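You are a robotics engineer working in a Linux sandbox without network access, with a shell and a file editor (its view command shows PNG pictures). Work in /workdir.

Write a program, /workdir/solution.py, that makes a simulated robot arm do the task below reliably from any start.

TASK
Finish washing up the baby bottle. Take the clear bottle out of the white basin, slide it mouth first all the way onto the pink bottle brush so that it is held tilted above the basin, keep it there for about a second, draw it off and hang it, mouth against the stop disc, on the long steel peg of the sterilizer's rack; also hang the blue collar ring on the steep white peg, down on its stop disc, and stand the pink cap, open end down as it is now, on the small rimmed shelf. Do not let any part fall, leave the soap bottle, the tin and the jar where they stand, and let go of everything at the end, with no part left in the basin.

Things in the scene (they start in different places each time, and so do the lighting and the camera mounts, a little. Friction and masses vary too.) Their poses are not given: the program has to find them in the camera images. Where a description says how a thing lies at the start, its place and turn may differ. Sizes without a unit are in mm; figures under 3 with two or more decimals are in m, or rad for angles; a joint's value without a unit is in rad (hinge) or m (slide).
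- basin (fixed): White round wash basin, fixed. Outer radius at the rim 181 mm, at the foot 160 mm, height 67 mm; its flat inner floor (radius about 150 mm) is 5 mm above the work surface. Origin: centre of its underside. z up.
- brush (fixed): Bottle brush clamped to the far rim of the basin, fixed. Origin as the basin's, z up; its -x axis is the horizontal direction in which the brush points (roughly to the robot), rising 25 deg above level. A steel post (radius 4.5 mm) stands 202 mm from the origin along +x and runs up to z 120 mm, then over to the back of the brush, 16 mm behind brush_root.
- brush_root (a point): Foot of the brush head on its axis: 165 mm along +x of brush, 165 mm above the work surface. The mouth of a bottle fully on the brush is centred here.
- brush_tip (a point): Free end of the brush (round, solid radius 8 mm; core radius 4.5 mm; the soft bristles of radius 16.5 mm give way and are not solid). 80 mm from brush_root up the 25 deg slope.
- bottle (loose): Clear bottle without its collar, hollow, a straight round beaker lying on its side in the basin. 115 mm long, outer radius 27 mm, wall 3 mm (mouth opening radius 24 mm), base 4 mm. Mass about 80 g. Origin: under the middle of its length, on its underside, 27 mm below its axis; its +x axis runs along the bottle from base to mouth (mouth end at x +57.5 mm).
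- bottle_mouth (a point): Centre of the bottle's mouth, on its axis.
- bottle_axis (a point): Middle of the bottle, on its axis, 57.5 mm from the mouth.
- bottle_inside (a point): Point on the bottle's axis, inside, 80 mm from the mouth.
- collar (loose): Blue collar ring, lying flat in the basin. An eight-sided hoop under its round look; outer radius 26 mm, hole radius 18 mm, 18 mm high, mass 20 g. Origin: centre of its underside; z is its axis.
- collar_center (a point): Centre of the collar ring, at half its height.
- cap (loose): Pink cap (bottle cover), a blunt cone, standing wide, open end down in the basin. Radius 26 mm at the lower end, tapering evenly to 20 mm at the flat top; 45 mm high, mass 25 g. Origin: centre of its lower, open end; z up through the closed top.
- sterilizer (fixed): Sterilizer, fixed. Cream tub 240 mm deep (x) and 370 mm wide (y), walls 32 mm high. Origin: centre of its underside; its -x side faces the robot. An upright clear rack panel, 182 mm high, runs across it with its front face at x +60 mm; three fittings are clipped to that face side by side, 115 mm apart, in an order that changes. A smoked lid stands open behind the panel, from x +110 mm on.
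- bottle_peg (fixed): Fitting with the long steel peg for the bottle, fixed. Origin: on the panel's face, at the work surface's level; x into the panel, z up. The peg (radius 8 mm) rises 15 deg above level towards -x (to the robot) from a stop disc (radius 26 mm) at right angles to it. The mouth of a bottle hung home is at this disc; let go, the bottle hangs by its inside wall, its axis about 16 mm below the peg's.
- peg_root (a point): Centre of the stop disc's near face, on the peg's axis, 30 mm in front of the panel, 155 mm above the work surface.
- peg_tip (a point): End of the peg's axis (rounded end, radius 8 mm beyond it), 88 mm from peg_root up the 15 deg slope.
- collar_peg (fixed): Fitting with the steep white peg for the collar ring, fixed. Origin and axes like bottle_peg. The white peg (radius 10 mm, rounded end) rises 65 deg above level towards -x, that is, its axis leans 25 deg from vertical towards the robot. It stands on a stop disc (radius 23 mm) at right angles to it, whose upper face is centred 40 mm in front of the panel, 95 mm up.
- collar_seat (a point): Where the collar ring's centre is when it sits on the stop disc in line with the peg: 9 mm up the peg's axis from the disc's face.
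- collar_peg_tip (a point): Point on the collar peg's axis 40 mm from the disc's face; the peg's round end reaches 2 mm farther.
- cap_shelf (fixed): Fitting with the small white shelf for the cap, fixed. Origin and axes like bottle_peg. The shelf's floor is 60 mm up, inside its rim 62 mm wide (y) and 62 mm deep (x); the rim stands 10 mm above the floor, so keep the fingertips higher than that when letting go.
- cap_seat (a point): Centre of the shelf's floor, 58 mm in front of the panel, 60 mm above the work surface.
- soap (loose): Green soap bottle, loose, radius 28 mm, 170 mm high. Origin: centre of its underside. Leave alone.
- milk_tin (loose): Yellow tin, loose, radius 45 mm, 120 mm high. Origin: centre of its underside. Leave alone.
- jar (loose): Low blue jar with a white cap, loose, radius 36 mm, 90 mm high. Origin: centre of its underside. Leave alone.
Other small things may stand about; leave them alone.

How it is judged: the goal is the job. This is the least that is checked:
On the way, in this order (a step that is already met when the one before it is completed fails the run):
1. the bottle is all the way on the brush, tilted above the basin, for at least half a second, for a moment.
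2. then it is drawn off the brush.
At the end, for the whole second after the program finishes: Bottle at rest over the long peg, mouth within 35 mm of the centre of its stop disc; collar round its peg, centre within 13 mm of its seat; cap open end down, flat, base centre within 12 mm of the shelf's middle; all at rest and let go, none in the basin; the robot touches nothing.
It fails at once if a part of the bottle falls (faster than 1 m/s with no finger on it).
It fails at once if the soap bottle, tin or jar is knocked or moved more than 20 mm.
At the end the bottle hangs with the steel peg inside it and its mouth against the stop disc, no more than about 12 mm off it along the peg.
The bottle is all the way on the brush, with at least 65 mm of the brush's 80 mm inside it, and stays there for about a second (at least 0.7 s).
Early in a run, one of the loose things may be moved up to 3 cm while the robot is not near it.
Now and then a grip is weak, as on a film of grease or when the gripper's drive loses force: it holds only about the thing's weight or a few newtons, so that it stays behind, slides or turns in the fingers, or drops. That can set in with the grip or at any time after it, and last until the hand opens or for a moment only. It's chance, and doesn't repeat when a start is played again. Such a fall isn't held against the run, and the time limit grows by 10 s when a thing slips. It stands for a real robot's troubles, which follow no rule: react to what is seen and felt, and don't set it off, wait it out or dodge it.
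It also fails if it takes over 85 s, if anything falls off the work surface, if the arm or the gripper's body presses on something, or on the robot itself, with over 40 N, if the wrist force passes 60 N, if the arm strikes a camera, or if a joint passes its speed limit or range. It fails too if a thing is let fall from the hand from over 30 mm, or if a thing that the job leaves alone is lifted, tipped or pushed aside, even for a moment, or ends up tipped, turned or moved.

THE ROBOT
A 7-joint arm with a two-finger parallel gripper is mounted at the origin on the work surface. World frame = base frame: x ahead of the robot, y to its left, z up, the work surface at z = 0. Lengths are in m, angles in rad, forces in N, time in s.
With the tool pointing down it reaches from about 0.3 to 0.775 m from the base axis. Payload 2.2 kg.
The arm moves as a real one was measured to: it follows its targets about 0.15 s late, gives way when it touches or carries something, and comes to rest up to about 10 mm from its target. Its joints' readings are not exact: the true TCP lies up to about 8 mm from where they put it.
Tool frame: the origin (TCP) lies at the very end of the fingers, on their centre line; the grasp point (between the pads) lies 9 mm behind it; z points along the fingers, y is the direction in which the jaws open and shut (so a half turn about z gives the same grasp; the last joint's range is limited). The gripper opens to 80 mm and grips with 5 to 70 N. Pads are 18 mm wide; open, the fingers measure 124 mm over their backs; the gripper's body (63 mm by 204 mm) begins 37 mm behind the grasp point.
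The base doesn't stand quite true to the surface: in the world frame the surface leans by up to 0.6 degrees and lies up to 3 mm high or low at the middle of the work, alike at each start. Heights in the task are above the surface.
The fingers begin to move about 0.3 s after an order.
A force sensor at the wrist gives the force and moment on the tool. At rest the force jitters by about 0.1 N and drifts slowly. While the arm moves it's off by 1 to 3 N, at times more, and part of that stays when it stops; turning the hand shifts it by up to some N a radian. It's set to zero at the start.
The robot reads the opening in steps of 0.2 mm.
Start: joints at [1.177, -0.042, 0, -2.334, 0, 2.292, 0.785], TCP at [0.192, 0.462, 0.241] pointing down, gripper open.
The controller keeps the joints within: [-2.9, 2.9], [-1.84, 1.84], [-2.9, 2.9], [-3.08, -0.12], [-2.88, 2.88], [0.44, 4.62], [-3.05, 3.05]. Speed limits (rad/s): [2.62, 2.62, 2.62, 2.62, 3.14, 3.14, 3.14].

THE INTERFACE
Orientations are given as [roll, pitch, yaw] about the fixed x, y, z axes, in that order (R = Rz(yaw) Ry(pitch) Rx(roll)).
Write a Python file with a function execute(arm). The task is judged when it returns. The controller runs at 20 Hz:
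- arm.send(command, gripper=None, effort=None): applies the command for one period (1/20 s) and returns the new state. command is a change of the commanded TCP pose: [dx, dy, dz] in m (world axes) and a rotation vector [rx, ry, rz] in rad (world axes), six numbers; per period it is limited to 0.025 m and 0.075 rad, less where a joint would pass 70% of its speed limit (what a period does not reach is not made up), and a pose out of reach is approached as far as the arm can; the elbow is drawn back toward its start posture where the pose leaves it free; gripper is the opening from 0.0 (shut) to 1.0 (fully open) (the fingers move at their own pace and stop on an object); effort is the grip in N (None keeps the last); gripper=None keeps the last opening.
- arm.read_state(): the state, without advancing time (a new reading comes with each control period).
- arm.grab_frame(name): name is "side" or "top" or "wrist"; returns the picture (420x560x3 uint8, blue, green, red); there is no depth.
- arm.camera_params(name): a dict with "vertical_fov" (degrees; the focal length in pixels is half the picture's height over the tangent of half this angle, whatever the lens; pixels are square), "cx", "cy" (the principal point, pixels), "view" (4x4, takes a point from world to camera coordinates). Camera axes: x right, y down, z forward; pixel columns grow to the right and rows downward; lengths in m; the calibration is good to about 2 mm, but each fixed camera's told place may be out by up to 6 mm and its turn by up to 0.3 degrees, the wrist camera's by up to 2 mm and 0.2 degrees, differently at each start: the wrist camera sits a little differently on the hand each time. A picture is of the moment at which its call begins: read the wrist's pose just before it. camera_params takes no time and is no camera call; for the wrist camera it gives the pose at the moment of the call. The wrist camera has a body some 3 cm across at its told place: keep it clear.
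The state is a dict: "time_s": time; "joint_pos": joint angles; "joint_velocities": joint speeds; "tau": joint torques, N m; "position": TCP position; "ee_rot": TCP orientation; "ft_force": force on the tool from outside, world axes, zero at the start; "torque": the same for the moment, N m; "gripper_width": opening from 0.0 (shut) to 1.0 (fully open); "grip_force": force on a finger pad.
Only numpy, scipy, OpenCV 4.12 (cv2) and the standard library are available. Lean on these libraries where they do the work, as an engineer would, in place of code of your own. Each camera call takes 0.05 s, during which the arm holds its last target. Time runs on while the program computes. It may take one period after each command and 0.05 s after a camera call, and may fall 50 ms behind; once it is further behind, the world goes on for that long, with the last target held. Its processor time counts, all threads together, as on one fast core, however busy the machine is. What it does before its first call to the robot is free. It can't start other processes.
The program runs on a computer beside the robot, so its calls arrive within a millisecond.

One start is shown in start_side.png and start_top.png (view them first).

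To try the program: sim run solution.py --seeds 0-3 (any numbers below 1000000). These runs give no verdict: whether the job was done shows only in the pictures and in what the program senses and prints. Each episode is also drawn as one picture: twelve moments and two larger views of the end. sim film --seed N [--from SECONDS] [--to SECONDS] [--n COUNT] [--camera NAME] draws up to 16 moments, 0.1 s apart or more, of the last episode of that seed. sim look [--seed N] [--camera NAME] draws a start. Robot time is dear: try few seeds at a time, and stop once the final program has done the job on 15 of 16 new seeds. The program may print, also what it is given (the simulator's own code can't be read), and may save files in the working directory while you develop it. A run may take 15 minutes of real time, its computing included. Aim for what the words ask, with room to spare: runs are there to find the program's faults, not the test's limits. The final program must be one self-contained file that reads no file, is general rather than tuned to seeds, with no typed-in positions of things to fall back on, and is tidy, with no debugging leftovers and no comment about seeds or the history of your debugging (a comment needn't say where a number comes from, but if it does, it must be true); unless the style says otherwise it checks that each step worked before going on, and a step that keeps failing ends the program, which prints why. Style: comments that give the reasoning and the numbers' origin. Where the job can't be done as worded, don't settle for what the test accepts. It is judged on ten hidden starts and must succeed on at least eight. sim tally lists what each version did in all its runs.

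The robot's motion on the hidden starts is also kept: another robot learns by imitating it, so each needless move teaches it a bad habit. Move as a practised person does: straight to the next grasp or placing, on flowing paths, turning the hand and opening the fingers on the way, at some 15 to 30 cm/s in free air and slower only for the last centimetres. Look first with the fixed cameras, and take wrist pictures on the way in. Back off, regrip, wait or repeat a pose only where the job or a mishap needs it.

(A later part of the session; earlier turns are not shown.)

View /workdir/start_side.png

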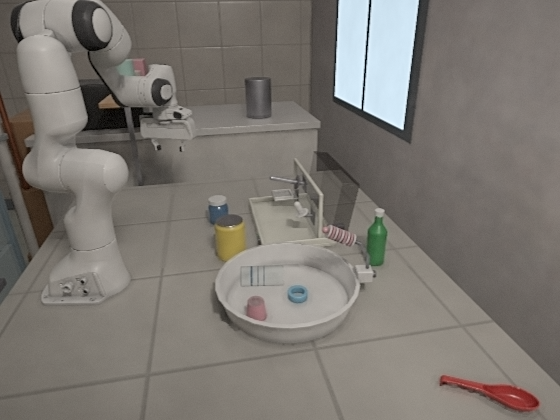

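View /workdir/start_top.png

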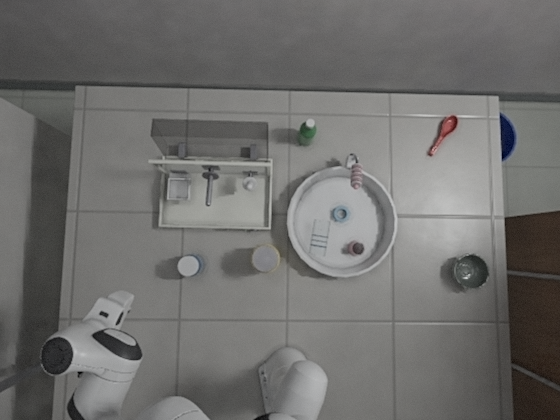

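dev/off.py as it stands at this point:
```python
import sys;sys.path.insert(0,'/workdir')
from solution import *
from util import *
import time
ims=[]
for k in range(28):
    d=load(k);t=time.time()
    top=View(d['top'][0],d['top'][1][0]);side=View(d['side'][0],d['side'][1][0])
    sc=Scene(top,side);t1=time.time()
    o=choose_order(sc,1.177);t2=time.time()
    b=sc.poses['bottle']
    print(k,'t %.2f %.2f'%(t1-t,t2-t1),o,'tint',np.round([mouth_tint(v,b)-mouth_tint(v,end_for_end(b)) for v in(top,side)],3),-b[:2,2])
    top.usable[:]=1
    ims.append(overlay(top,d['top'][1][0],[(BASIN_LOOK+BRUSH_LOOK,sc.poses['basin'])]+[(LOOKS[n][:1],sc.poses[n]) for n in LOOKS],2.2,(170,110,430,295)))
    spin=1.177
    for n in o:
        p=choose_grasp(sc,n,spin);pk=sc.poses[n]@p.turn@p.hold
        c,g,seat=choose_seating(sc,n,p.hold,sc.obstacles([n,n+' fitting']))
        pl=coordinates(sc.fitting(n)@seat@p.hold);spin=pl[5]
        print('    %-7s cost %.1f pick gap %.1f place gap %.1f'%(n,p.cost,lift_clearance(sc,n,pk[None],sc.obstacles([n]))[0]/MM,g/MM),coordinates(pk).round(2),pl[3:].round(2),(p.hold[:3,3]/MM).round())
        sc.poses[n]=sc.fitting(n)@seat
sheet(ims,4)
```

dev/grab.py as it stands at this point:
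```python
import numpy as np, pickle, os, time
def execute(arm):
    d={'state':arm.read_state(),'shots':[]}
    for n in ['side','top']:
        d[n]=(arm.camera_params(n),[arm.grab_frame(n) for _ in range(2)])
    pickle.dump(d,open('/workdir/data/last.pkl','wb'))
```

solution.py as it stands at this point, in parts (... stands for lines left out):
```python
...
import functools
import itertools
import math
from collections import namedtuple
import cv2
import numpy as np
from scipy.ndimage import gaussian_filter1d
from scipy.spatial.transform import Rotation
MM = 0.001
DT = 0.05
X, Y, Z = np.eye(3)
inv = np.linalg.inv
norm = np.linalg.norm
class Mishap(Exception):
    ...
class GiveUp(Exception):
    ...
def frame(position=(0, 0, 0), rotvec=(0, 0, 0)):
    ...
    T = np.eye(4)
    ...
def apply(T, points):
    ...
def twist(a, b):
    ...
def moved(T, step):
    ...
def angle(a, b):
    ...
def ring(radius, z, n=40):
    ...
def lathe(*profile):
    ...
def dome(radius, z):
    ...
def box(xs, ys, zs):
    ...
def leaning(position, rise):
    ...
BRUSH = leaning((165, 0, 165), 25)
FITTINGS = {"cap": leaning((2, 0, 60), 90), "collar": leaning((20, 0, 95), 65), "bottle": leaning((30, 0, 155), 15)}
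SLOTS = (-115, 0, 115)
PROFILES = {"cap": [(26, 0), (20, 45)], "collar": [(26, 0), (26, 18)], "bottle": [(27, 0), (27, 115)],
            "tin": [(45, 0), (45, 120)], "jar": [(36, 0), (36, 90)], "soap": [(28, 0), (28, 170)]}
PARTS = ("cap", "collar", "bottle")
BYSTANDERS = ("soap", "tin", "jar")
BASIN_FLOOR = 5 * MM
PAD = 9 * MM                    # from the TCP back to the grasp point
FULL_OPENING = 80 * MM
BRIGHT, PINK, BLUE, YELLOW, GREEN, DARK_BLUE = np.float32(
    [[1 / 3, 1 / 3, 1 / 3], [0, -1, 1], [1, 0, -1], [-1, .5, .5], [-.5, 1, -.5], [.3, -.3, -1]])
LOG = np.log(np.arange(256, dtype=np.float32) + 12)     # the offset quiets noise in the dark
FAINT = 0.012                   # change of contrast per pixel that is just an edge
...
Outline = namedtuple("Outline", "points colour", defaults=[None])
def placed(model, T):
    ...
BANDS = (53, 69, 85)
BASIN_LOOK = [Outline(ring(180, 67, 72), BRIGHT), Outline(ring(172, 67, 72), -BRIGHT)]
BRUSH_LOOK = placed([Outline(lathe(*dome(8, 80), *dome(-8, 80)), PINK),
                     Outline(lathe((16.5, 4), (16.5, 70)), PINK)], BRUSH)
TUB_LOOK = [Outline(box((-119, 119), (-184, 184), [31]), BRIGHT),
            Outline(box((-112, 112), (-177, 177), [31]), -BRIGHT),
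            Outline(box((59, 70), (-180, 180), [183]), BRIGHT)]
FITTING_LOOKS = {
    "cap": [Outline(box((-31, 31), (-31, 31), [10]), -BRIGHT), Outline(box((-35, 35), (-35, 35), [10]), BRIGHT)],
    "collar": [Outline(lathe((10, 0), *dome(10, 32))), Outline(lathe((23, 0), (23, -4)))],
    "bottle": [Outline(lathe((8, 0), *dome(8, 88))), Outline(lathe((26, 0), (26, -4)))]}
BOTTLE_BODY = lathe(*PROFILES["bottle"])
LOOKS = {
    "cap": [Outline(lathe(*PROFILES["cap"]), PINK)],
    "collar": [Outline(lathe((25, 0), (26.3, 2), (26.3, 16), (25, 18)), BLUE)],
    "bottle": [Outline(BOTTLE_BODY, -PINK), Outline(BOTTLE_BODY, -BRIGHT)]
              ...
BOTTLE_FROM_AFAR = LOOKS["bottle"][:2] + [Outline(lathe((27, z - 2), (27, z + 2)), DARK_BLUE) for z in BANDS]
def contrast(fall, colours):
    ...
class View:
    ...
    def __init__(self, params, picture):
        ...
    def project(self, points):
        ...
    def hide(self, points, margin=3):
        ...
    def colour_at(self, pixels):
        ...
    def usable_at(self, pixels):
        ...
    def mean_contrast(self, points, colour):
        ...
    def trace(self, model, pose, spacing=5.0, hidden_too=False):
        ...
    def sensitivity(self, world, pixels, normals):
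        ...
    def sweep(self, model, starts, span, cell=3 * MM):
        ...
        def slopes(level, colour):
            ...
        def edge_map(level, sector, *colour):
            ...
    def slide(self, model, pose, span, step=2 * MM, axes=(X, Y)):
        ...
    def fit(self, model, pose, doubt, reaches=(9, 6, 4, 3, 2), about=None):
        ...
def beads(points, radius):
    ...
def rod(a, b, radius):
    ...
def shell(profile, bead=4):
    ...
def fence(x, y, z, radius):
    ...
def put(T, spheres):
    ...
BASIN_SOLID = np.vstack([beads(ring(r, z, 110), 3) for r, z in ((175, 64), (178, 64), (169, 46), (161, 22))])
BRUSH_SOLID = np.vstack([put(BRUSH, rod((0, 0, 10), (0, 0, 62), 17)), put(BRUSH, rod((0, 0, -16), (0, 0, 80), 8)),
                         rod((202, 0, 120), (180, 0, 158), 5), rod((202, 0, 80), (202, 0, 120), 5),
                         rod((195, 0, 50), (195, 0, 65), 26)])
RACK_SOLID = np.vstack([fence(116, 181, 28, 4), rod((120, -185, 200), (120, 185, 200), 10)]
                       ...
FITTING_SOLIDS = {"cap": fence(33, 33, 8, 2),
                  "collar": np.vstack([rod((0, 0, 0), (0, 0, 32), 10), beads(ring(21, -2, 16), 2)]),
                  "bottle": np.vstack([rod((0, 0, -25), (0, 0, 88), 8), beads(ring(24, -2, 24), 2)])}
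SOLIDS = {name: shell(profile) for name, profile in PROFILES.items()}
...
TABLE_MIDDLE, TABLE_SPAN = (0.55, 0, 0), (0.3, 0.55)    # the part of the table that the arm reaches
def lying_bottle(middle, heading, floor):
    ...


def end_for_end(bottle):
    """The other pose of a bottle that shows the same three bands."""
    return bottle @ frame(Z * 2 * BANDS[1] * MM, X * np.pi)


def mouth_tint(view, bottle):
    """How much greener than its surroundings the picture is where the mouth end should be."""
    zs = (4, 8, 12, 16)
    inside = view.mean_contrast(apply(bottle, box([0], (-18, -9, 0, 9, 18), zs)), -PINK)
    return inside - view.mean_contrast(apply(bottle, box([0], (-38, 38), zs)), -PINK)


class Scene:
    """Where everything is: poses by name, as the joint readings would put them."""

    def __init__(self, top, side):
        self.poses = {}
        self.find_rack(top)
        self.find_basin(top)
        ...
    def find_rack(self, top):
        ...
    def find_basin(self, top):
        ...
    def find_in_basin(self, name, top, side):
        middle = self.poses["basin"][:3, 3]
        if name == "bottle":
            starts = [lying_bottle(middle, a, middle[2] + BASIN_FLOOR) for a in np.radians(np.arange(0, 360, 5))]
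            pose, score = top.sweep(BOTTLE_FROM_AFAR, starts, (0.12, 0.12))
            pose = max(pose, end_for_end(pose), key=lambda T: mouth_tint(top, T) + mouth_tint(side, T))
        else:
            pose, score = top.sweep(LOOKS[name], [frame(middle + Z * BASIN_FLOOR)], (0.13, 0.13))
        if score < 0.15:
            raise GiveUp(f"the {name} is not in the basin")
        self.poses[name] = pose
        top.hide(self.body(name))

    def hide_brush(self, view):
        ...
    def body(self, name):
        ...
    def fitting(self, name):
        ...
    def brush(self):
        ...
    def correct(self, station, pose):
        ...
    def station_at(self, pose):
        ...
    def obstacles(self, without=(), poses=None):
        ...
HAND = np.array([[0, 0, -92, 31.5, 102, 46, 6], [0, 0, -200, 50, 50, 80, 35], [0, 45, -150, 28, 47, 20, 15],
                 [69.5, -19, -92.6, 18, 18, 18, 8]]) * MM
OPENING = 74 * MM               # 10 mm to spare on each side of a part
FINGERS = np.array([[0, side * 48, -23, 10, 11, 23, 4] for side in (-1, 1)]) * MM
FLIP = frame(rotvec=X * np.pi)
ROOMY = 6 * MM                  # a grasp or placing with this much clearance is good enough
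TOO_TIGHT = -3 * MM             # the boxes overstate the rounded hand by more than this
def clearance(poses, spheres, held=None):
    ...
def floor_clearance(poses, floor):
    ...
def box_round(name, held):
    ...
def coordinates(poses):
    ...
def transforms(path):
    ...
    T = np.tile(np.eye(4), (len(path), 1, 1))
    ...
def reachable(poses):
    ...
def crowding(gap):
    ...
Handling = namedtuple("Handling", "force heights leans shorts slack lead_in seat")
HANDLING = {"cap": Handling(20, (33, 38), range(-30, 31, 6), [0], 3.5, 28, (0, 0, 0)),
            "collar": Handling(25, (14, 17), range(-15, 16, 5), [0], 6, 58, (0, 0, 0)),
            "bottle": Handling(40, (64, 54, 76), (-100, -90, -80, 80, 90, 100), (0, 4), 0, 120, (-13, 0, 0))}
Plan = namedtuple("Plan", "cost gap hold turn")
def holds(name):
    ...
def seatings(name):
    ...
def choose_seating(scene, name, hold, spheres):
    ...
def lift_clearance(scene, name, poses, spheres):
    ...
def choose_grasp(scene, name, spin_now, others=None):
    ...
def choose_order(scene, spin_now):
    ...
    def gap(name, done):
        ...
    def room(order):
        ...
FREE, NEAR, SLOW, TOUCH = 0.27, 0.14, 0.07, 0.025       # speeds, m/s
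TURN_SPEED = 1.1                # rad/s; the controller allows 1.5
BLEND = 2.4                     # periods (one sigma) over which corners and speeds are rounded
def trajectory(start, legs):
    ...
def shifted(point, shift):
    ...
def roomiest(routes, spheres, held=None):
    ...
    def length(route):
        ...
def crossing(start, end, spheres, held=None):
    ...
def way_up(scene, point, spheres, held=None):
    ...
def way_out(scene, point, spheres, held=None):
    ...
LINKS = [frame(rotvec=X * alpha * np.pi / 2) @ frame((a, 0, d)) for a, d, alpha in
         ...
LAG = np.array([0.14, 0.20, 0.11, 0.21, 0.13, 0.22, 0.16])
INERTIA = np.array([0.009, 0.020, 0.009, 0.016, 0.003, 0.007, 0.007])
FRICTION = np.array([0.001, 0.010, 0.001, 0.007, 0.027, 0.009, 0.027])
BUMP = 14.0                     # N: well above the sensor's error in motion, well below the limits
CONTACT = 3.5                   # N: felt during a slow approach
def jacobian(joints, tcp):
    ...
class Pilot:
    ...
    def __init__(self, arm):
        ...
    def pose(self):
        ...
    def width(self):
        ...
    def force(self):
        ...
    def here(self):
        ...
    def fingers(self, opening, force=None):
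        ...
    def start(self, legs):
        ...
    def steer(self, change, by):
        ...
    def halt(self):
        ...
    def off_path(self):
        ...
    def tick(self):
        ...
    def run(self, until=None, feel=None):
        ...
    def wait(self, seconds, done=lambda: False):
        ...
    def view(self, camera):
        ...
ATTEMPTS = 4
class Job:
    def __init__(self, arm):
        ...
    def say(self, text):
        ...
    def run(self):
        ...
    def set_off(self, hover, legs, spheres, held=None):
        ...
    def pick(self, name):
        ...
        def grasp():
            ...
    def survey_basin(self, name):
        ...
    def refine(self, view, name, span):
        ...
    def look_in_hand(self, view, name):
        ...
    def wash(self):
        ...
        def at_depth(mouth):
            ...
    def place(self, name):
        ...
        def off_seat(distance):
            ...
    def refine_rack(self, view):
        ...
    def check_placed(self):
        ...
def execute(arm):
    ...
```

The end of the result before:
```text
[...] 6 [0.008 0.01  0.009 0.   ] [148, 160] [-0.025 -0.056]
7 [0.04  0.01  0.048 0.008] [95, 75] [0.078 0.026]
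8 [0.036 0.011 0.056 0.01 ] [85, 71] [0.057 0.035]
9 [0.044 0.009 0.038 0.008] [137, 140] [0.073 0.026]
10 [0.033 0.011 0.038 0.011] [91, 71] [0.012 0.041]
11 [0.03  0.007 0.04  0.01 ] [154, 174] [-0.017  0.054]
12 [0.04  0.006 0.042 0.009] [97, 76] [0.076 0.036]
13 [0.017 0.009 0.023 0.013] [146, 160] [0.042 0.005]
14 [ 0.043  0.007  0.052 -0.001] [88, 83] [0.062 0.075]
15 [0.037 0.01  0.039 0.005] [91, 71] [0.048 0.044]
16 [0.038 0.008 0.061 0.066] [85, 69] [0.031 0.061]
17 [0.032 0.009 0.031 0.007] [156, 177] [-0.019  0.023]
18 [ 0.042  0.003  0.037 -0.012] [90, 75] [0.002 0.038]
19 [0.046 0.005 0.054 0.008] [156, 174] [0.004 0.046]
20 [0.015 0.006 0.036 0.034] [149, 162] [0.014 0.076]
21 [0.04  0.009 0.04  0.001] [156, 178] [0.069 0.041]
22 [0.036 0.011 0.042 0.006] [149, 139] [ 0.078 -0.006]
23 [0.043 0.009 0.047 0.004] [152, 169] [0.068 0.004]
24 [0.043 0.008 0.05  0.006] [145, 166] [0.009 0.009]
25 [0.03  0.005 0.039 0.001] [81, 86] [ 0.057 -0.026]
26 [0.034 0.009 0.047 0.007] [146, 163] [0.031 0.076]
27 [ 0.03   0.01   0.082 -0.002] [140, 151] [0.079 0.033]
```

```bash
cd /workdir; python3 - <<'E'
s=open('solution.py').read()
a=s.index('def mouth_tint');b=s.index('class Scene')
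s=s[:a]+'''def mouth_walls(view, bottle):
    """How clearly the wall shows, as two dark lines, along the 20 mm nearest the bottle's mouth."""
    bottle, _ = view.slide(BOTTLE_FROM_AFAR, bottle, 9 * MM, 1.5 * MM)
    across = np.cross(bottle[:3, 2], view.eye - bottle[:3, 3])
    offsets = np.outer((-1, 1), np.arange(18, 37, 1.5) * MM)[..., None] * across / norm(across)
    points = offsets.reshape(-1, 1, 3) + apply(bottle, box([0], [0], range(2, 20, 2)))
    grey = (view.colour_at(view.project(points)) @ BRIGHT).mean(1).reshape(2, -1)
    return np.mean(np.max((grey[:, :-6] + grey[:, 6:]) / 2 - grey[:, 3:-3], axis=1))


'''+s[b:]
s=s.replace('mouth_tint','mouth_walls')
open('solution.py','w').write(s)
E
sed -i 's/mouth_tint/mouth_walls/g' dev/off.py; python3 dev/off.py | cut -c1-170
cat > dev/rec.py <<'E'
import sys,pickle,time,traceback
import numpy as np
sys.path.insert(0,'/workdir')
import solution
class Rec:
    def __init__(s,arm): s.arm=arm;s.frames=[];s.log=[];s.job=None
    def read_state(s): return s.arm.read_state()
    def camera_params(s,n): return s.arm.camera_params(n)
    def grab_frame(s,n):
        st=s.arm.read_state();c=s.arm.camera_params(n);im=s.arm.grab_frame(n)
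        j=s.job
        s.frames.append(dict(name=n,state=st,cam=c,img=im,poses=dict(j.scene.poses) if j else None,held=j.held if j else None,mounts=j.scene.mounts if j else None));return im
    def send(s,c,gripper=None,effort=None):
        st=s.arm.send(c,gripper,effort);s.log.append((np.array(c),st,s.job.pilot.here().copy(),s.job.pilot.trim.copy(),s.job.pilot.force()));return st
def execute(arm):
    r=Rec(arm);run=solution.Job.run
    def wrapped(self): r.job=self;return run(self)
    solution.Job.run=wrapped
    try: solution.execute(r)
    except Exception: traceback.print_exc(file=sys.stdout)
    finally: pickle.dump(dict(frames=r.frames,log=r.log),open('/workdir/data/last.pkl','wb'))
E
cat > dev/go.sh <<'E'
cd /workdir
for s in "$@"; do sim run ${PROG:-dev/rec.py} --seeds $s | tee data/out$s.txt; mv data/last.pkl data/r$s.pkl; done
E
```

View /workdir/pics/t.png

```text
0 t 0.72 0.57 ('cap', 'collar', 'bottle') tint [0.026 0.007] [ 0.2588 -0.9659]
    cap     cost 1.9 pick gap 25.8 place gap 13.8 [ 0.46 -0.23  0.03  0.16 -0.39  0.39] [ 0.21 -0.38  0.36] [ 4. -0. 25.]
    collar  cost 5.5 pick gap 5.5 place gap 12.0 [ 0.39 -0.17  0.01 -0.08 -0.03 -1.18] [-0.02 -0.53  0.14] [ 1. -0.  8.]
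    bottle  cost 2.6 pick gap 13.2 place gap 17.8 [ 0.35 -0.27  0.02 -0.03  0.13 -1.31] [-0.04  0.26  0.16] [-9. -0. 64.]
1 t 0.78 0.13 ('cap', 'collar', 'bottle') tint [0.026 0.024] [0.8192 0.5736]
    cap     cost 5.3 pick gap 18.4 place gap 6.3 [ 0.44 -0.1   0.03  0.16  0.27  2.62] [ 0.14 -0.35  0.42] [ 3. -0. 29.]
    collar  cost 3.2 pick gap 9.2 place gap 24.7 [ 0.51 -0.22  0.01 -0.16  0.07  1.18] [ 0.12 -0.6   3.35] [-2. -0.  5.]
    bottle  cost 3.1 pick gap 10.4 place gap 17.8 [ 0.56 -0.12  0.02 -0.11 -0.08  0.61] [-0.05  0.26  0.21] [-9. -0. 64.]
2 t 0.73 0.14 ('cap', 'collar', 'bottle') tint [0.031 0.034] [ 0.5736 -0.8192]
    cap     cost 4.3 pick gap 15.2 place gap 6.3 [ 0.51 -0.23  0.03 -0.04 -0.31 -0.13] [-0.04 -0.37 -0.15] [ 3. -0. 29.]
    collar  cost 2.3 pick gap 11.0 place gap 29.5 [ 0.41 -0.27  0.01 -0.   -0.    0.52] [ 0.03 -0.44  3.2 ] [ 0. -0.  5.]
    bottle  cost 1.7 pick gap 15.3 place gap 44.4 [ 0.43 -0.15  0.02  0.   -0.    2.18] [-0.02  0.26  3.2 ] [ 9. -0. 54.]
3 t 0.71 0.15 ('cap', 'collar', 'bottle') tint [0.037 0.048] [0.9397 0.342 ]
    cap     cost 5.2 pick gap 19.0 place gap 6.3 [ 0.42 -0.09  0.03  0.22  0.22  2.36] [ 0.03 -0.37  0.05] [ 3. -0. 29.]
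    collar  cost 3.1 pick gap 8.2 place gap 27.1 [ 0.46 -0.21  0.01 -0.08  0.04  1.05] [ 0.14 -0.51  3.4 ] [-1. -0.  5.]
    bottle  cost 3.3 pick gap 9.2 place gap 17.8 [ 0.54 -0.12  0.02 -0.12 -0.04  0.35] [-0.07  0.25  0.26] [-9. -0. 64.]
4 t 0.69 0.13 ('cap', 'collar', 'bottle') tint [0.033 0.043] [ 0.9848 -0.1736]
    cap     cost 2.4 pick gap 19.2 place gap 10.7 [ 0.55 -0.11  0.03 -0.05 -0.2   2.88] [-0.06 -0.22  3.13] [-2. -0. 24.]
    collar  cost 3.1 pick gap 11.0 place gap 11.5 [ 0.47 -0.2   0.01 -0.   -0.    1.05] [ 0.19 -0.41  0.22] [ 0. -0.  5.]
    bottle  cost 1.3 pick gap 17.6 place gap 17.8 [ 0.44 -0.09  0.02  0.13 -0.02 -0.17] [-0.05  0.26  0.19] [-9. -0. 64.]
5 t 0.65 0.15 ('cap', 'collar', 'bottle') tint [0.031 0.026] [ 0.866 -0.5  ]
    cap     cost 4.5 pick gap 18.0 place gap 6.3 [ 0.43 -0.17  0.03 -0.29  0.12  1.18] [ 0.   -0.37  3.11] [-3. -0. 29.]
    collar  cost 1.7 pick gap 10.2 place gap 29.7 [ 0.43 -0.04  0.01  0.05  0.07  2.49] [ 0.06 -0.34  3.32] [ 1. -0.  5.]
    bottle  cost 0.9 pick gap 16.8 place gap 50.0 [ 0.52 -0.09  0.02  0.   -0.    2.62] [-0.05  0.26  3.32] [ 9. -0. 64.]
6 t 0.67 0.52 ('cap', 'collar', 'bottle') tint [-0.002  0.003] [0.7071 0.7071]
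    cap     cost 1.8 pick gap 28.3 place gap 17.0 [ 0.52 -0.22  0.03 -0.1  -0.18  2.62] [-0.06 -0.22  3.16] [-2. -0. 24.]
    collar  cost 4.8 pick gap 6.6 place gap 11.9 [ 0.42 -0.29  0.01 -0.   -0.    0.79] [-0.01 -0.45  0.2 ] [ 0. -0.  8.]
    bottle  cost 5.6 pick gap 4.0 place gap 15.4 [ 0.41 -0.15  0.02  0.09  0.09  0.79] [-0.06  0.26  0.22] [-9. -0. 54.]
7 t 0.70 0.15 ('cap', 'collar', 'bottle') tint [0.037 0.064] [ 0.766  -0.6428]
    cap     cost 4.7 pick gap 17.7 place gap 6.3 [ 0.37 -0.2   0.03  0.3   0.08  1.83] [ 0.05 -0.37  0.18] [ 3. -0. 29.]
    collar  cost 2.1 pick gap 11.0 place gap 29.5 [ 0.35 -0.32  0.01 -0.   -0.    0.39] [-0.01 -0.44  3.11] [ 0. -0.  5.]
    bottle  cost 4.9 pick gap 6.7 place gap 17.8 [ 0.46 -0.28  0.02  0.1  -0.08 -0.7 ] [ 0.01  0.26 -0.03] [-9. -0. 64.]
8 t 0.71 0.13 ('cap', 'collar', 'bottle') tint [0.031 0.073] [ 0.9063 -0.4226]
    cap     cost 5.3 pick gap 14.4 place gap 6.3 [ 0.37 -0.2   0.03  0.27  0.16  2.09] [-0.08 -0.36 -0.26] [ 3. -0. 29.]
    collar  cost 2.3 pick gap 11.0 place gap 29.5 [ 0.39 -0.32  0.01 -0.   -0.    0.79] [-0.02 -0.44  3.1 ] [ 0. -0.  5.]
    bottle  cost 3.4 pick gap 10.6 place gap 17.8 [ 0.47 -0.25  0.02  0.12 -0.06 -0.44] [ 0.01  0.26 -0.04] [-9. -0. 64.]
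9 t 0.67 0.50 ('cap', 'collar', 'bottle') tint [0.04  0.069] [ 0.7071 -0.7071]
    cap     cost 2.3 pick gap 26.7 place gap 15.7 [ 0.54 -0.17  0.03  0.32 -0.42  0.65] [-0.03 -0.54  0.06] [ 4. -0. 25.]
    collar  cost 7.6 pick gap 2.4 place gap 11.9 [ 0.42 -0.14  0.01 -0.    0.   -0.52] [ 0.22 -0.39  0.28] [ 0. -0.  8.]
    bottle  cost 2.5 pick gap 13.8 place gap 21.5 [ 0.45 -0.25  0.03 -0.09  0.09 -0.79] [-0.07  0.25  0.26] [-5. -0. 64.]
10 t 0.68 0.13 ('cap', 'collar', 'bottle') tint [0.027 0.049] [ 0.9063 -0.4226]
    cap     cost 2.0 pick gap 17.1 place gap 13.5 [ 0.46 -0.09  0.03  0.07  0.07  2.36] [0.05 0.11 3.28] [ 1. -0. 24.]
    collar  cost 3.3 pick gap 10.3 place gap 11.5 [ 0.44 -0.22  0.01 -0.   -0.    0.52] [ 0.16 -0.42  0.16] [ 0. -0.  5.]
    bottle  cost 2.0 pick gap 12.3 place gap 50.0 [ 0.54 -0.16  0.02  0.   -0.    2.71] [-0.03  0.26  3.27] [ 9. -0. 64.]
11 t 0.69 0.14 ('cap', 'collar', 'bottle') tint [0.024 0.044] [ 0.9848 -0.1736]
    cap     cost 1.8 pick gap 23.7 place gap 17.0 [ 0.54 -0.12  0.03  0.   -0.21  3.14] [-0.07 -0.22  3.09] [-2. -0. 24.]
    collar  cost 3.1 pick gap 9.3 place gap 11.6 [ 0.45 -0.04  0.01 -0.07 -0.05  2.23] [-0.03 -0.53  3.28] [-1. -0.  5.]
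    bottle  cost 1.3 pick gap 13.3 place gap 50.0 [ 0.42 -0.16  0.02 -0.13  0.02  2.97] [-0.04  0.26  3.3 ] [ 9. -0. 64.]
12 t 0.66 0.50 ('cap', 'collar', 'bottle') tint [0.034 0.073] [ 0.9063 -0.4226]
    cap     cost 4.9 pick gap 15.0 place gap 5.0 [ 0.35 -0.29  0.03 -0.19  0.25  0.65] [-0.01 -0.31  3.11] [-3. -0. 24.]
    collar  cost 2.6 pick gap 9.6 place gap 25.4 [ 0.4  -0.18  0.01  0.15  0.09  2.09] [-0.01 -0.26  3.11] [ 2. -0.  5.]
    bottle  cost 1.1 pick gap 22.6 place gap 50.0 [ 0.47 -0.28  0.02 -0.07 -0.16  2.71] [0.   0.09 3.11] [ 9. -0. 62.]
13 t 0.65 0.39 ('cap', 'collar', 'bottle') tint [0.011 0.018] [0.766  0.6428]
    cap     cost 2.3 pick gap 27.7 place gap 12.2 [ 0.57 -0.19  0.03 -0.08 -0.3   2.88] [-0.06 -0.33  3.15] [-3. -0. 24.]
    collar  cost 6.5 pick gap 3.7 place gap 11.6 [ 0.47 -0.26  0.01  0.06 -0.06  0.79] [ 0.21 -0.49  0.23] [ 1. -0.  5.]
    bottle  cost 2.8 pick gap 8.4 place gap 21.5 [ 0.46 -0.14  0.03  0.1   0.08  0.7 ] [-0.05  0.26  0.21] [-5. -0. 64.]
14 t 0.71 0.14 ('cap', 'collar', 'bottle') tint [0.041 0.064] [ 0.7071 -0.7071]
    cap     cost 2.0 pick gap 18.2 place gap 13.5 [ 0.41 -0.17  0.03  0.05  0.09  2.62] [-0.08  0.09  3.32] [ 1. -0. 24.]
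    collar  cost 3.9 pick gap 7.9 place gap 11.5 [ 0.43 -0.3   0.01 -0.   -0.    0.79] [-0.03 -0.45  0.16] [ 0. -0.  5.]
    bottle  cost 1.8 pick gap 16.7 place gap 35.6 [ 0.51 -0.21  0.02 -0.12 -0.12 -0.79] [-0.02  0.09  0.18] [-9. -0. 62.]
15 t 0.73 0.15 ('cap', 'collar', 'bottle') tint [0.022 0.044] [0.7071 0.7071]
    cap     cost 4.9 pick gap 17.3 place gap 6.3 [ 0.43 -0.04  0.03  0.29  0.12  1.96] [ 0.02 -0.37  0.01] [ 3. -0. 29.]
    collar  cost 3.3 pick gap 9.6 place gap 24.7 [ 0.42 -0.18  0.01 -0.11  0.14  0.65] [ 0.13 -0.6   3.36] [-2. -0.  5.]
    bottle  cost 2.3 pick gap 22.6 place gap 35.6 [ 0.52 -0.11  0.02  0.12 -0.12  0.79] [-0.02  0.09  0.22] [-9. -0. 62.]
16 t 0.76 0.16 ('cap', 'collar', 'bottle') tint [0.036 0.03 ] [0.9848 0.1736]
    cap     cost 2.3 pick gap 19.2 place gap 17.0 [ 0.37 -0.34  0.03 -0.13  0.17  0.65] [-0.1  -0.21  2.94] [-2. -0. 24.]
    collar  cost 4.6 pick gap 7.6 place gap 11.9 [ 0.4  -0.21  0.01  0.15  0.09  2.09] [-0.11 -0.61 -0.02] [ 2. -0.  5.]
    bottle  cost 0.5 pick gap 15.1 place gap 17.8 [ 0.47 -0.3   0.02 -0.   -0.    0.17] [ 0.    0.26 -0.  ] [-9. -0. 64.]
17 t 0.72 0.12 ('cap', 'collar', 'bottle') tint [0.032 0.053] [ 0.9848 -0.1736]
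    cap     cost 4.4 pick gap 17.2 place gap 6.3 [ 0.38 -0.17  0.03  0.31  0.04  1.7 ] [ 0.15 -0.34  0.45] [ 3. -0. 29.]
    collar  cost 1.7 pick gap 12.6 place gap 27.5 [ 0.45 -0.3   0.01  0.05 -0.17  0.26] [ 0.14 -0.59  0.24] [ 2. -0.  8.]
    bottle  cost 1.5 pick gap 13.8 place gap 17.8 [ 0.33 -0.3   0.02 -0.13  0.02 -0.17] [-0.06  0.25  0.24] [-9. -0. 64.]
18 t 0.66 0.11 ('cap', 'collar', 'bottle') tint [0.038 0.055] [0.9659 0.2588]
    cap     cost 2.0 pick gap 20.7 place gap 13.5 [ 0.42 -0.18  0.03  0.09  0.05  2.09] [0.03 0.12 3.42] [ 1. -0. 24.]
    collar  cost 3.2 pick gap 11.0 place gap 11.5 [ 0.39 -0.31  0.01 -0.   -0.    0.39] [ 0.22 -0.39  0.3 ] [ 0. -0.  5.]
    bottle  cost 0.8 pick gap 22.6 place gap 35.6 [ 0.49 -0.28  0.02  0.05 -0.17  0.26] [-0.02  0.08  0.27] [-9. -0. 62.]
19 t 0.67 0.14 ('cap', 'collar', 'bottle') tint [0.042 0.075] [ 0.8192 -0.5736]
    cap     cost 2.0 pick gap 18.7 place gap 13.5 [ 0.4  -0.2   0.03  0.1   0.04  1.96] [-0.08  0.09  3.37] [ 1. -0. 24.]
    collar  cost 3.2 pick gap 11.0 place gap 11.5 [ 0.46 -0.29  0.01  0.   -0.    2.75] [-0.01 -0.45  0.2 ] [ 0. -0.  5.]
    bottle  cost 2.2 pick gap 14.1 place gap 21.5 [ 0.33 -0.31  0.03 -0.11  0.08 -0.61] [-0.06  0.26  0.23] [-5. -0. 64.]
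20 t 0.70 0.13 ('cap', 'collar', 'bottle') tint [0.026 0.051] [ 0.9063 -0.4226]
    cap     cost 3.8 pick gap 32.7 place gap 6.3 [ 0.49 -0.25  0.03  0.22 -0.22  0.79] [ 0.14 -0.35  0.41] [ 3. -0. 29.]
    collar  cost 3.8 pick gap 6.1 place gap 27.1 [ 0.39 -0.21  0.01 -0.05 -0.07  2.49] [ 0.1  -0.51  3.34] [-1. -0.  5.]
    bottle  cost 4.9 pick gap 8.8 place gap 19.4 [ 0.4  -0.34  0.03 -0.12  0.06 -0.44] [-0.05  0.26  0.2 ] [-5. -0. 54.]
21 t 0.69 0.13 ('cap', 'collar', 'bottle') tint [0.033 0.054] [0.9962 0.0872]
    cap     cost 4.7 pick gap 19.1 place gap 6.3 [ 0.37 -0.22  0.03  0.3   0.08  1.83] [ 0.02 -0.37  0.02] [ 3. -0. 29.]
    collar  cost 1.7 pick gap 12.6 place gap 27.5 [ 0.45 -0.3   0.01  0.02 -0.17  0.13] [ 0.14 -0.59  0.23] [ 2. -0.  8.]
    bottle  cost 1.2 pick gap 14.8 place gap 17.8 [ 0.34 -0.34  0.02 -0.13 -0.01  0.09] [-0.06  0.25  0.23] [-9. -0. 64.]
22 t 0.73 0.12 ('cap', 'collar', 'bottle') tint [0.03  0.059] [ 0.5736 -0.8192]
    cap     cost 2.0 pick gap 16.0 place gap 13.7 [ 0.44 -0.18  0.03  0.   -0.    2.49] [-0.06 -0.01  3.32] [ 0. -0. 24.]
    collar  cost 3.2 pick gap 11.0 place gap 11.5 [ 0.54 -0.23  0.01 -0.   -0.    0.26] [-0.03 -0.45  0.16] [ 0. -0.  5.]
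    bottle  cost 3.7 pick gap 7.7 place gap 21.5 [ 0.45 -0.3   0.03 -0.08  0.11 -0.96] [-0.05  0.26  0.18] [-5. -0. 64.]
23 t 0.73 0.62 ('cap', 'collar', 'bottle') tint [0.041 0.07 ] [ 0.766  -0.6428]
    cap     cost 1.5 pick gap 27.1 place gap 13.3 [ 0.52 -0.28  0.03  0.21 -0.36  0.52] [ 0.19 -0.37  0.48] [ 4. -0. 25.]
    collar  cost 6.1 pick gap 4.7 place gap 12.0 [ 0.43 -0.18  0.01 -0.08 -0.04 -1.05] [ 0.25 -0.47  0.29] [ 1. -0.  8.]
    bottle  cost 2.4 pick gap 13.9 place gap 21.5 [ 0.39 -0.29  0.03 -0.1   0.08 -0.7 ] [-0.07  0.25  0.27] [-5. -0. 64.]
24 t 0.68 0.11 ('cap', 'collar', 'bottle') tint [0.031 0.057] [0.9962 0.0872]
    cap     cost 2.3 pick gap 16.9 place gap 12.2 [ 0.48 -0.25  0.03 -0.29  0.12  1.18] [-0.13 -0.3   2.91] [-3. -0. 24.]
    collar  cost 2.0 pick gap 10.2 place gap 11.6 [ 0.57 -0.15  0.01 -0.01 -0.09  3.01] [ 0.09 -0.52  3.13] [-1. -0.  5.]
    bottle  cost 2.5 pick gap 16.1 place gap 17.8 [ 0.46 -0.13  0.02  0.13  0.01  0.09] [ 0.01  0.26 -0.03] [-9. -0. 64.]
25 t 0.70 0.11 ('cap', 'collar', 'bottle') tint [0.032 0.051] [0.6428 0.766 ]
    cap     cost 2.9 pick gap 17.2 place gap 13.8 [ 0.46 -0.07  0.03  0.36  0.21  2.09] [ 0.2  -0.39  0.33] [ 4. -0. 25.]
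    collar  cost 2.0 pick gap 11.0 place gap 11.5 [ 0.46 -0.2   0.01 -0.   -0.    0.65] [-0.05 -0.45  0.11] [ 0. -0.  5.]
    bottle  cost 1.3 pick gap 12.3 place gap 17.8 [ 0.55 -0.15  0.02 -0.   -0.    0.87] [-0.03  0.26  0.13] [-9. -0. 64.]
26 t 0.70 0.12 ('cap', 'collar', 'bottle') tint [0.03  0.042] [ 0.9659 -0.2588]
    cap     cost 2.7 pick gap 15.4 place gap 9.3 [ 0.44 -0.09  0.03 -0.06 -0.08  2.49] [-0.05 -0.12  3.22] [-1. -0. 24.]
    collar  cost 3.3 pick gap 10.2 place gap 11.6 [ 0.54 -0.14  0.01  0.03 -0.08  0.39] [ 0.25 -0.47  0.3 ] [ 1. -0.  5.]
    bottle  cost 1.7 pick gap 12.9 place gap 17.8 [ 0.44 -0.2   0.02 -0.13  0.03 -0.26] [-0.07  0.25  0.28] [-9. -0. 64.]
27 t 0.63 0.13 ('cap', 'collar', 'bottle') tint [0.02 0.01] [ 0.8192 -0.5736]
    cap     cost 1.5 pick gap 27.1 place gap 13.3 [ 0.54 -0.12  0.03  0.21 -0.36  0.52] [ 0.18 -0.38  0.43] [ 4. -0. 25.]
    collar  cost 2.9 pick gap 9.2 place gap 11.5 [ 0.44 -0.07  0.01 -0.    0.   -0.65] [ 0.2  -0.4   0.25] [ 0. -0.  5.]
    bottle  cost 3.0 pick gap 9.0 place gap 21.5 [ 0.45 -0.21  0.03 -0.11  0.08 -0.61] [-0.06  0.26  0.22] [-5. -0. 64.]
```

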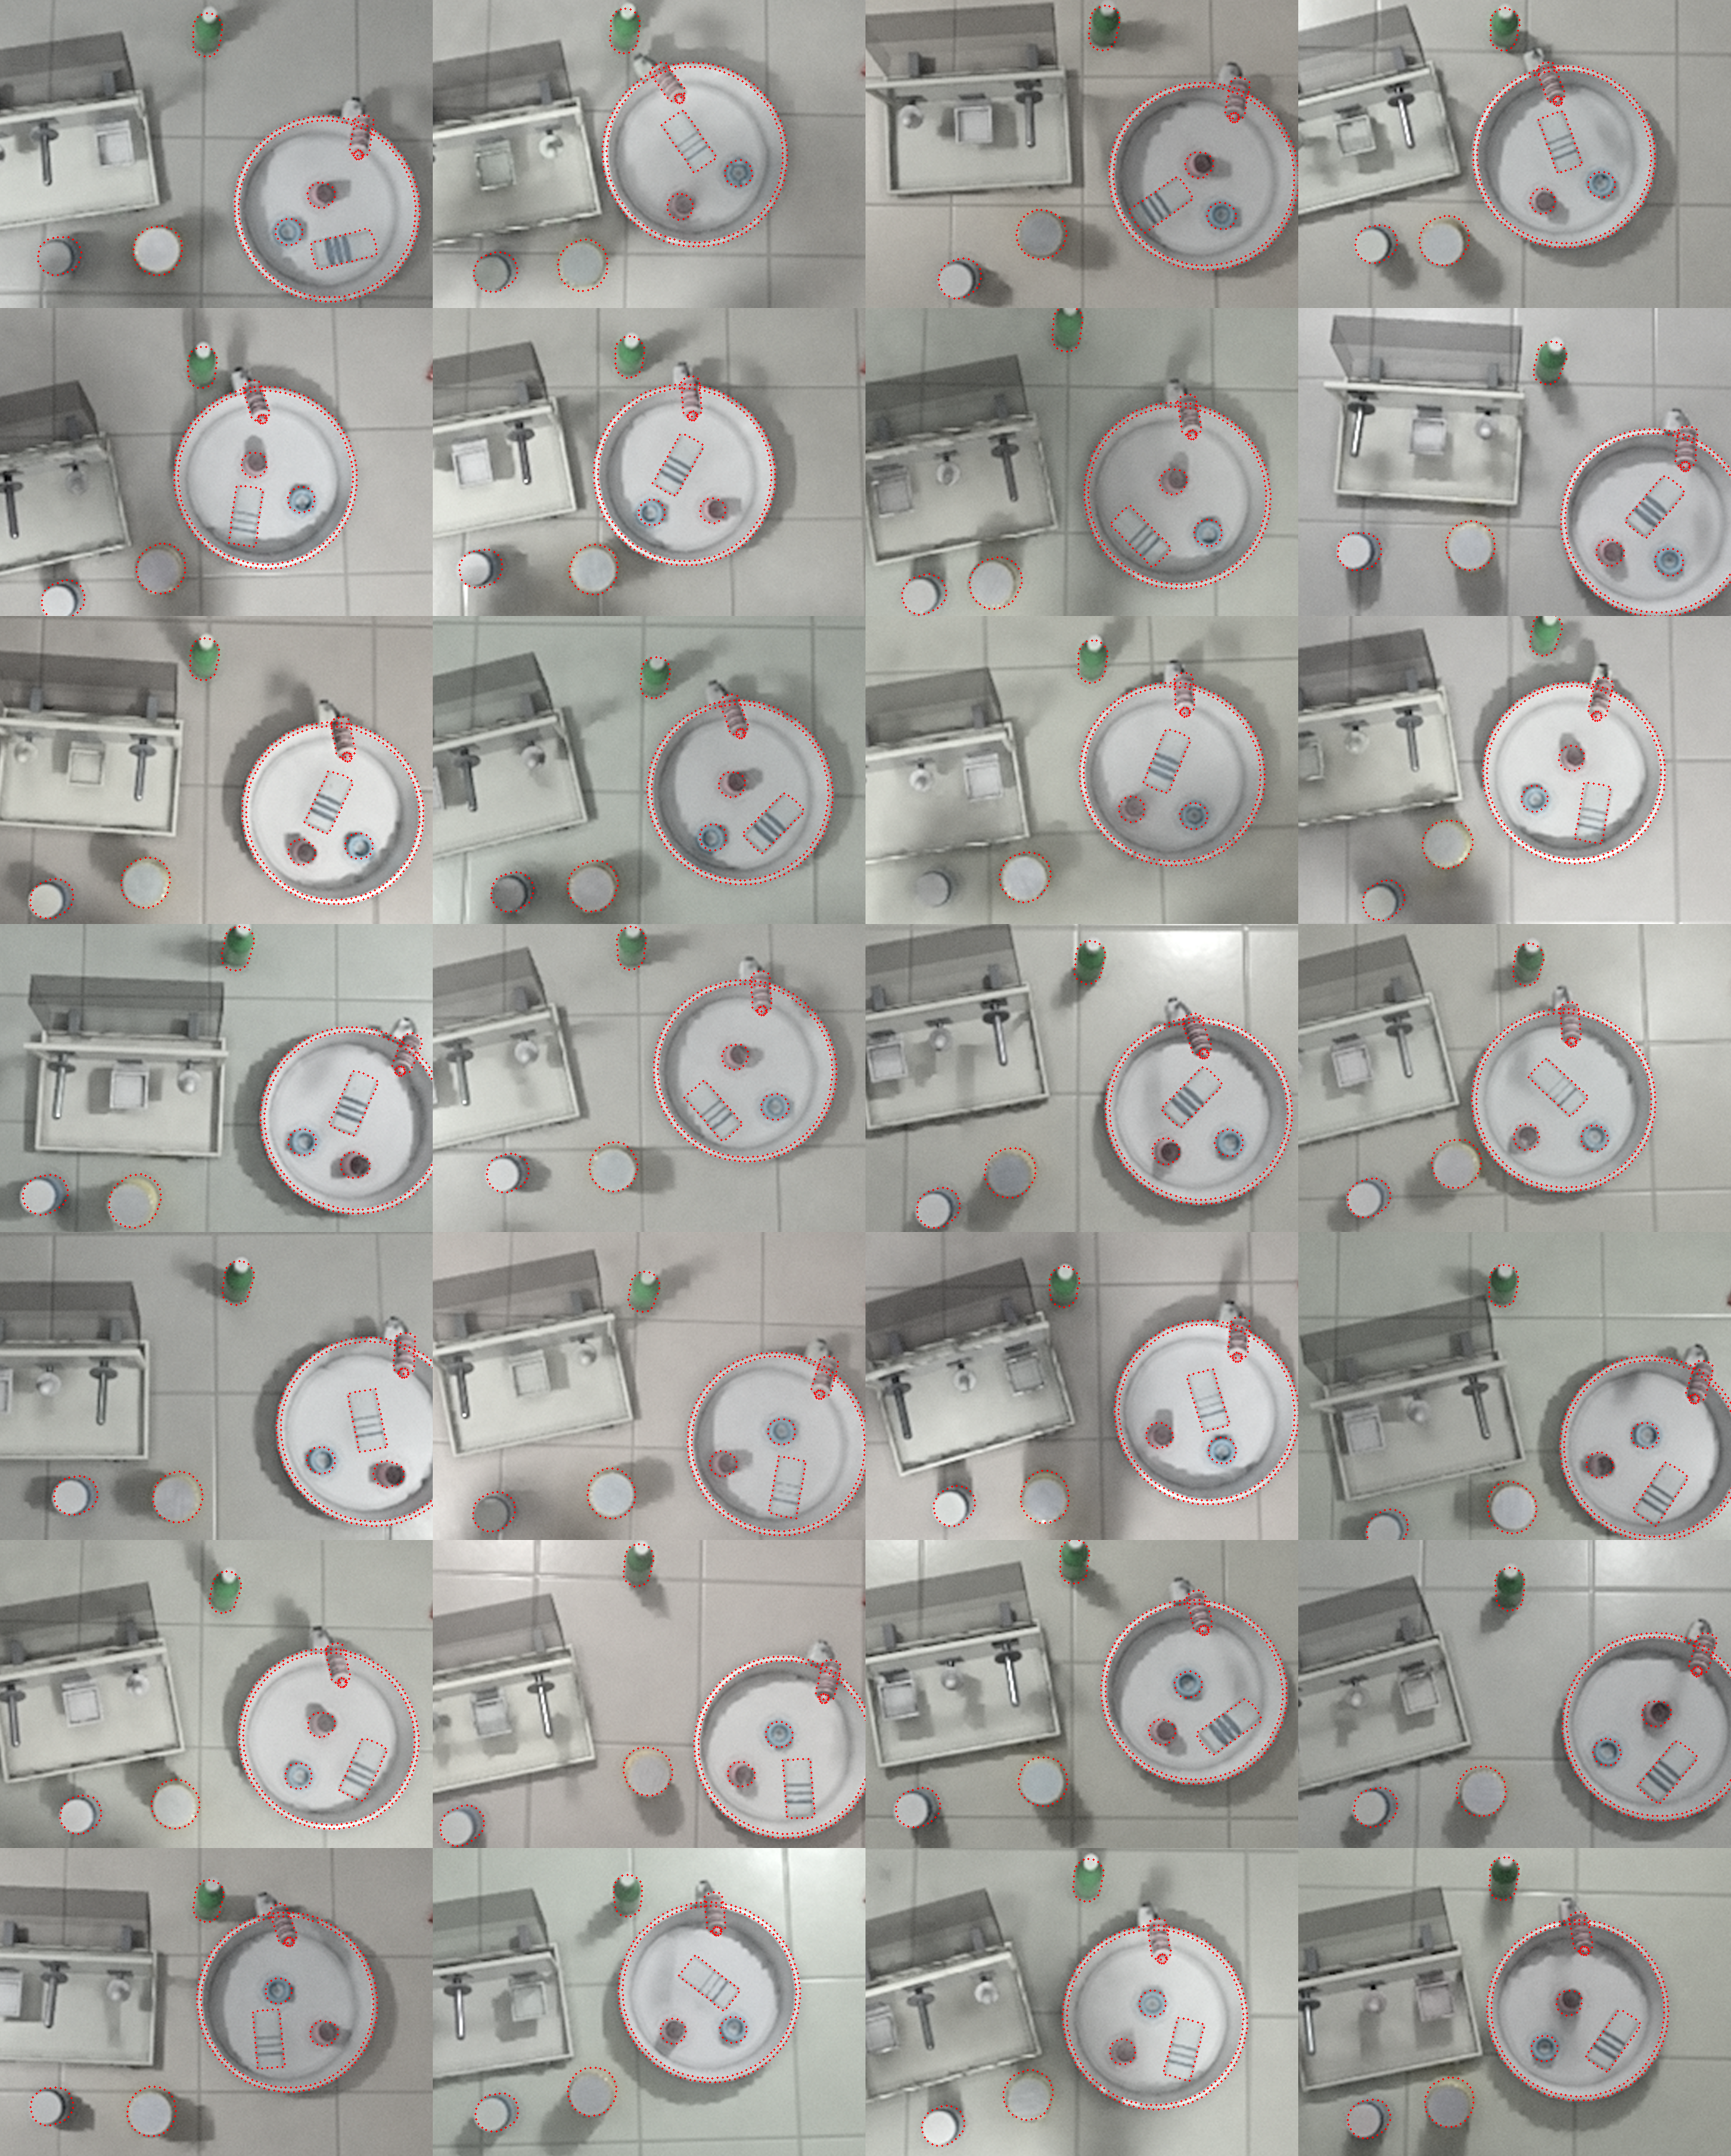

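```bash
cd /workdir; bash dev/go.sh 0; ls -t pics | head -3
```

```text
seed 0: ran (36.54 s, 0.79 s of it while the program computed)
  peaks (forces smoothed over 0.04 s; joint_speed as a share of its limit): {'wrist_N': 7.91, 'joint_speed': 0.65}
  printed:
      0.9 s  cap: plan gap 13.8 cost 1.9 grasp [ 0.5 -0.2  0.   0.2 -0.4  0.4] hold [ 0. -0.  0.]
      3.8 s  basin 0.97 [ 2.2 -7.2  2.5]
      3.8 s    refine cap 0.95 [-1.9  1.3 -0.7] z 6.7
      3.9 s    refine collar 0.97 [-2.5  3.4 -0.6] z 6.7
      4.0 s    refine bottle 0.51 [-0.3 -0.7  0.1] z 34.4
      4.4 s    refine cap 0.99 [-1.   0.3  1.1] z 7.8
      5.8 s  gripped 44.8 19.8 off [-1.6 -0.9 -3.5]
      5.8 s  cap: seat gap 12.6 [ 0.1 -0.   0.2]
      6.5 s    in hand cap 0.97 [ 0.5 -0.   0.1  0.6 -7.2  0.1]
      8.2 s    in hand cap 0.98 [ 0.1  0.1 -0.1 -0.9 11.9 -0.3]
      8.2 s    rack 0.80 [  4.2  -4.9   5.5  -1.4 -13.8   0. ]
      9.0 s    in hand cap 0.92 [  0.   -0.7  -0.4   2.  -27.8   0.9]
      9.0 s    rack 0.84 [-0.5 -0.8 -0.4  0.6 -2.5  0.9]
      9.6 s  touched True at [-3.4  3.5  0.4] force [ 0.7 -1.4  3.5]
     10.0 s  let go
     10.0 s  collar: plan gap 6.8 cost 5.2 grasp [ 0.4 -0.2  0.  -0.2 -0.1 -1. ] hold [ 0. -0.  0.]
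     10.8 s  placed cap 0.93 [ 2.3  4.6 -4.7] tilt 0.08
     12.3 s  basin 0.98 [4.1 6.  1.4]
     12.3 s    refine collar 1.00 [ 1.4 -0.7  0.8] z 8.9
     12.4 s    refine bottle 0.66 [ 0.5 -1.   1.3] z 37.1
     13.0 s    refine collar 0.94 [-1.9  1.1 -0.1] z 8.8
     14.4 s  gripped 52.6 25.0 off [ 0.1 -3.8 -1.3]
     14.4 s  collar: seat gap 10.5 [-0.1  0.   0. ]
     15.1 s    in hand collar 0.84 [-1.7  1.3  0.1 -0.4 -5.6 -0.2]
     17.5 s    in hand collar 0.89 [-0.2  0.1  0.5 -0.2 -1.8 -0. ]
     17.5 s    rack 0.83 [-1.2  8.3 -1.5 15.5  7.  15.3]
     18.0 s    in hand collar 0.91 [-0.1  0.1  0.2  0.  -4.7  0.1]
     18.0 s    rack 0.75 [ 0.5 -1.4 -0.6 -0.6 -9.1 -2.7]
     19.1 s  touched True at [0.8 0.  1.1] force [-2.3 -1.8  5.3]
     19.5 s  let go
     19.5 s  bottle: plan gap 14.3 cost 2.5 grasp [ 0.4 -0.3  0.  -0.   0.1  1.8] hold [ 0.  -0.   0.1]
     20.3 s  placed collar 0.86 [-7.2  2.3 -0.7] tilt 0.05
     23.1 s  basin 0.98 [-2.6 -7.   0.3]
     23.1 s    refine bottle 0.68 [ 0.   0.6 -1. ] z 36.4
     23.6 s    refine bottle 0.71 [-0.3  0.7 -0.3] z 36.2
     25.0 s  gripped 53.5 30.2 off [ 1.5  0.4 -1.6]
     25.7 s    in hand bottle 0.63 [ 0.6  1.7  1.   1.4  7.3 -9.6]
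     27.1 s    in hand bottle 0.62 [-0.1  0.2 -0.   1.2 -0.4 -1.1]
     27.5 s    in hand bottle 0.65 [ 0.  -0.1 -0.1  0.9 -0.2  1.6]
     28.4 s    in hand bottle 0.42 [  0.2   2.    3.9  -0.4  33.9 -18.8]
     29.0 s  washed
     29.0 s  bottle: seat gap 50.0 [0.  0.  3.1]
     30.3 s    in hand bottle 0.60 [ -0.2  -1.7  -3.7   1.  -33.6  15.3]
     32.0 s    in hand bottle 0.65 [ 0.  -0.1 -0.   1.6 -0.1  1.1]
     32.2 s    in hand bottle 0.65 [ 0.  -0.   0.   1.2  0.4  0. ]
     33.6 s  touched True at [-11.6  -1.2  -4.6] force [-1.9 -1.4  6.3]
     34.0 s  let go
     35.2 s  placed bottle 0.68 [-11.5  -6.   -5.3] tilt 0.02
seed 0 drawn, picture: /workdir/pics/film_30_0.png
1 run
film_30_0.png
t.png
t2.png
```

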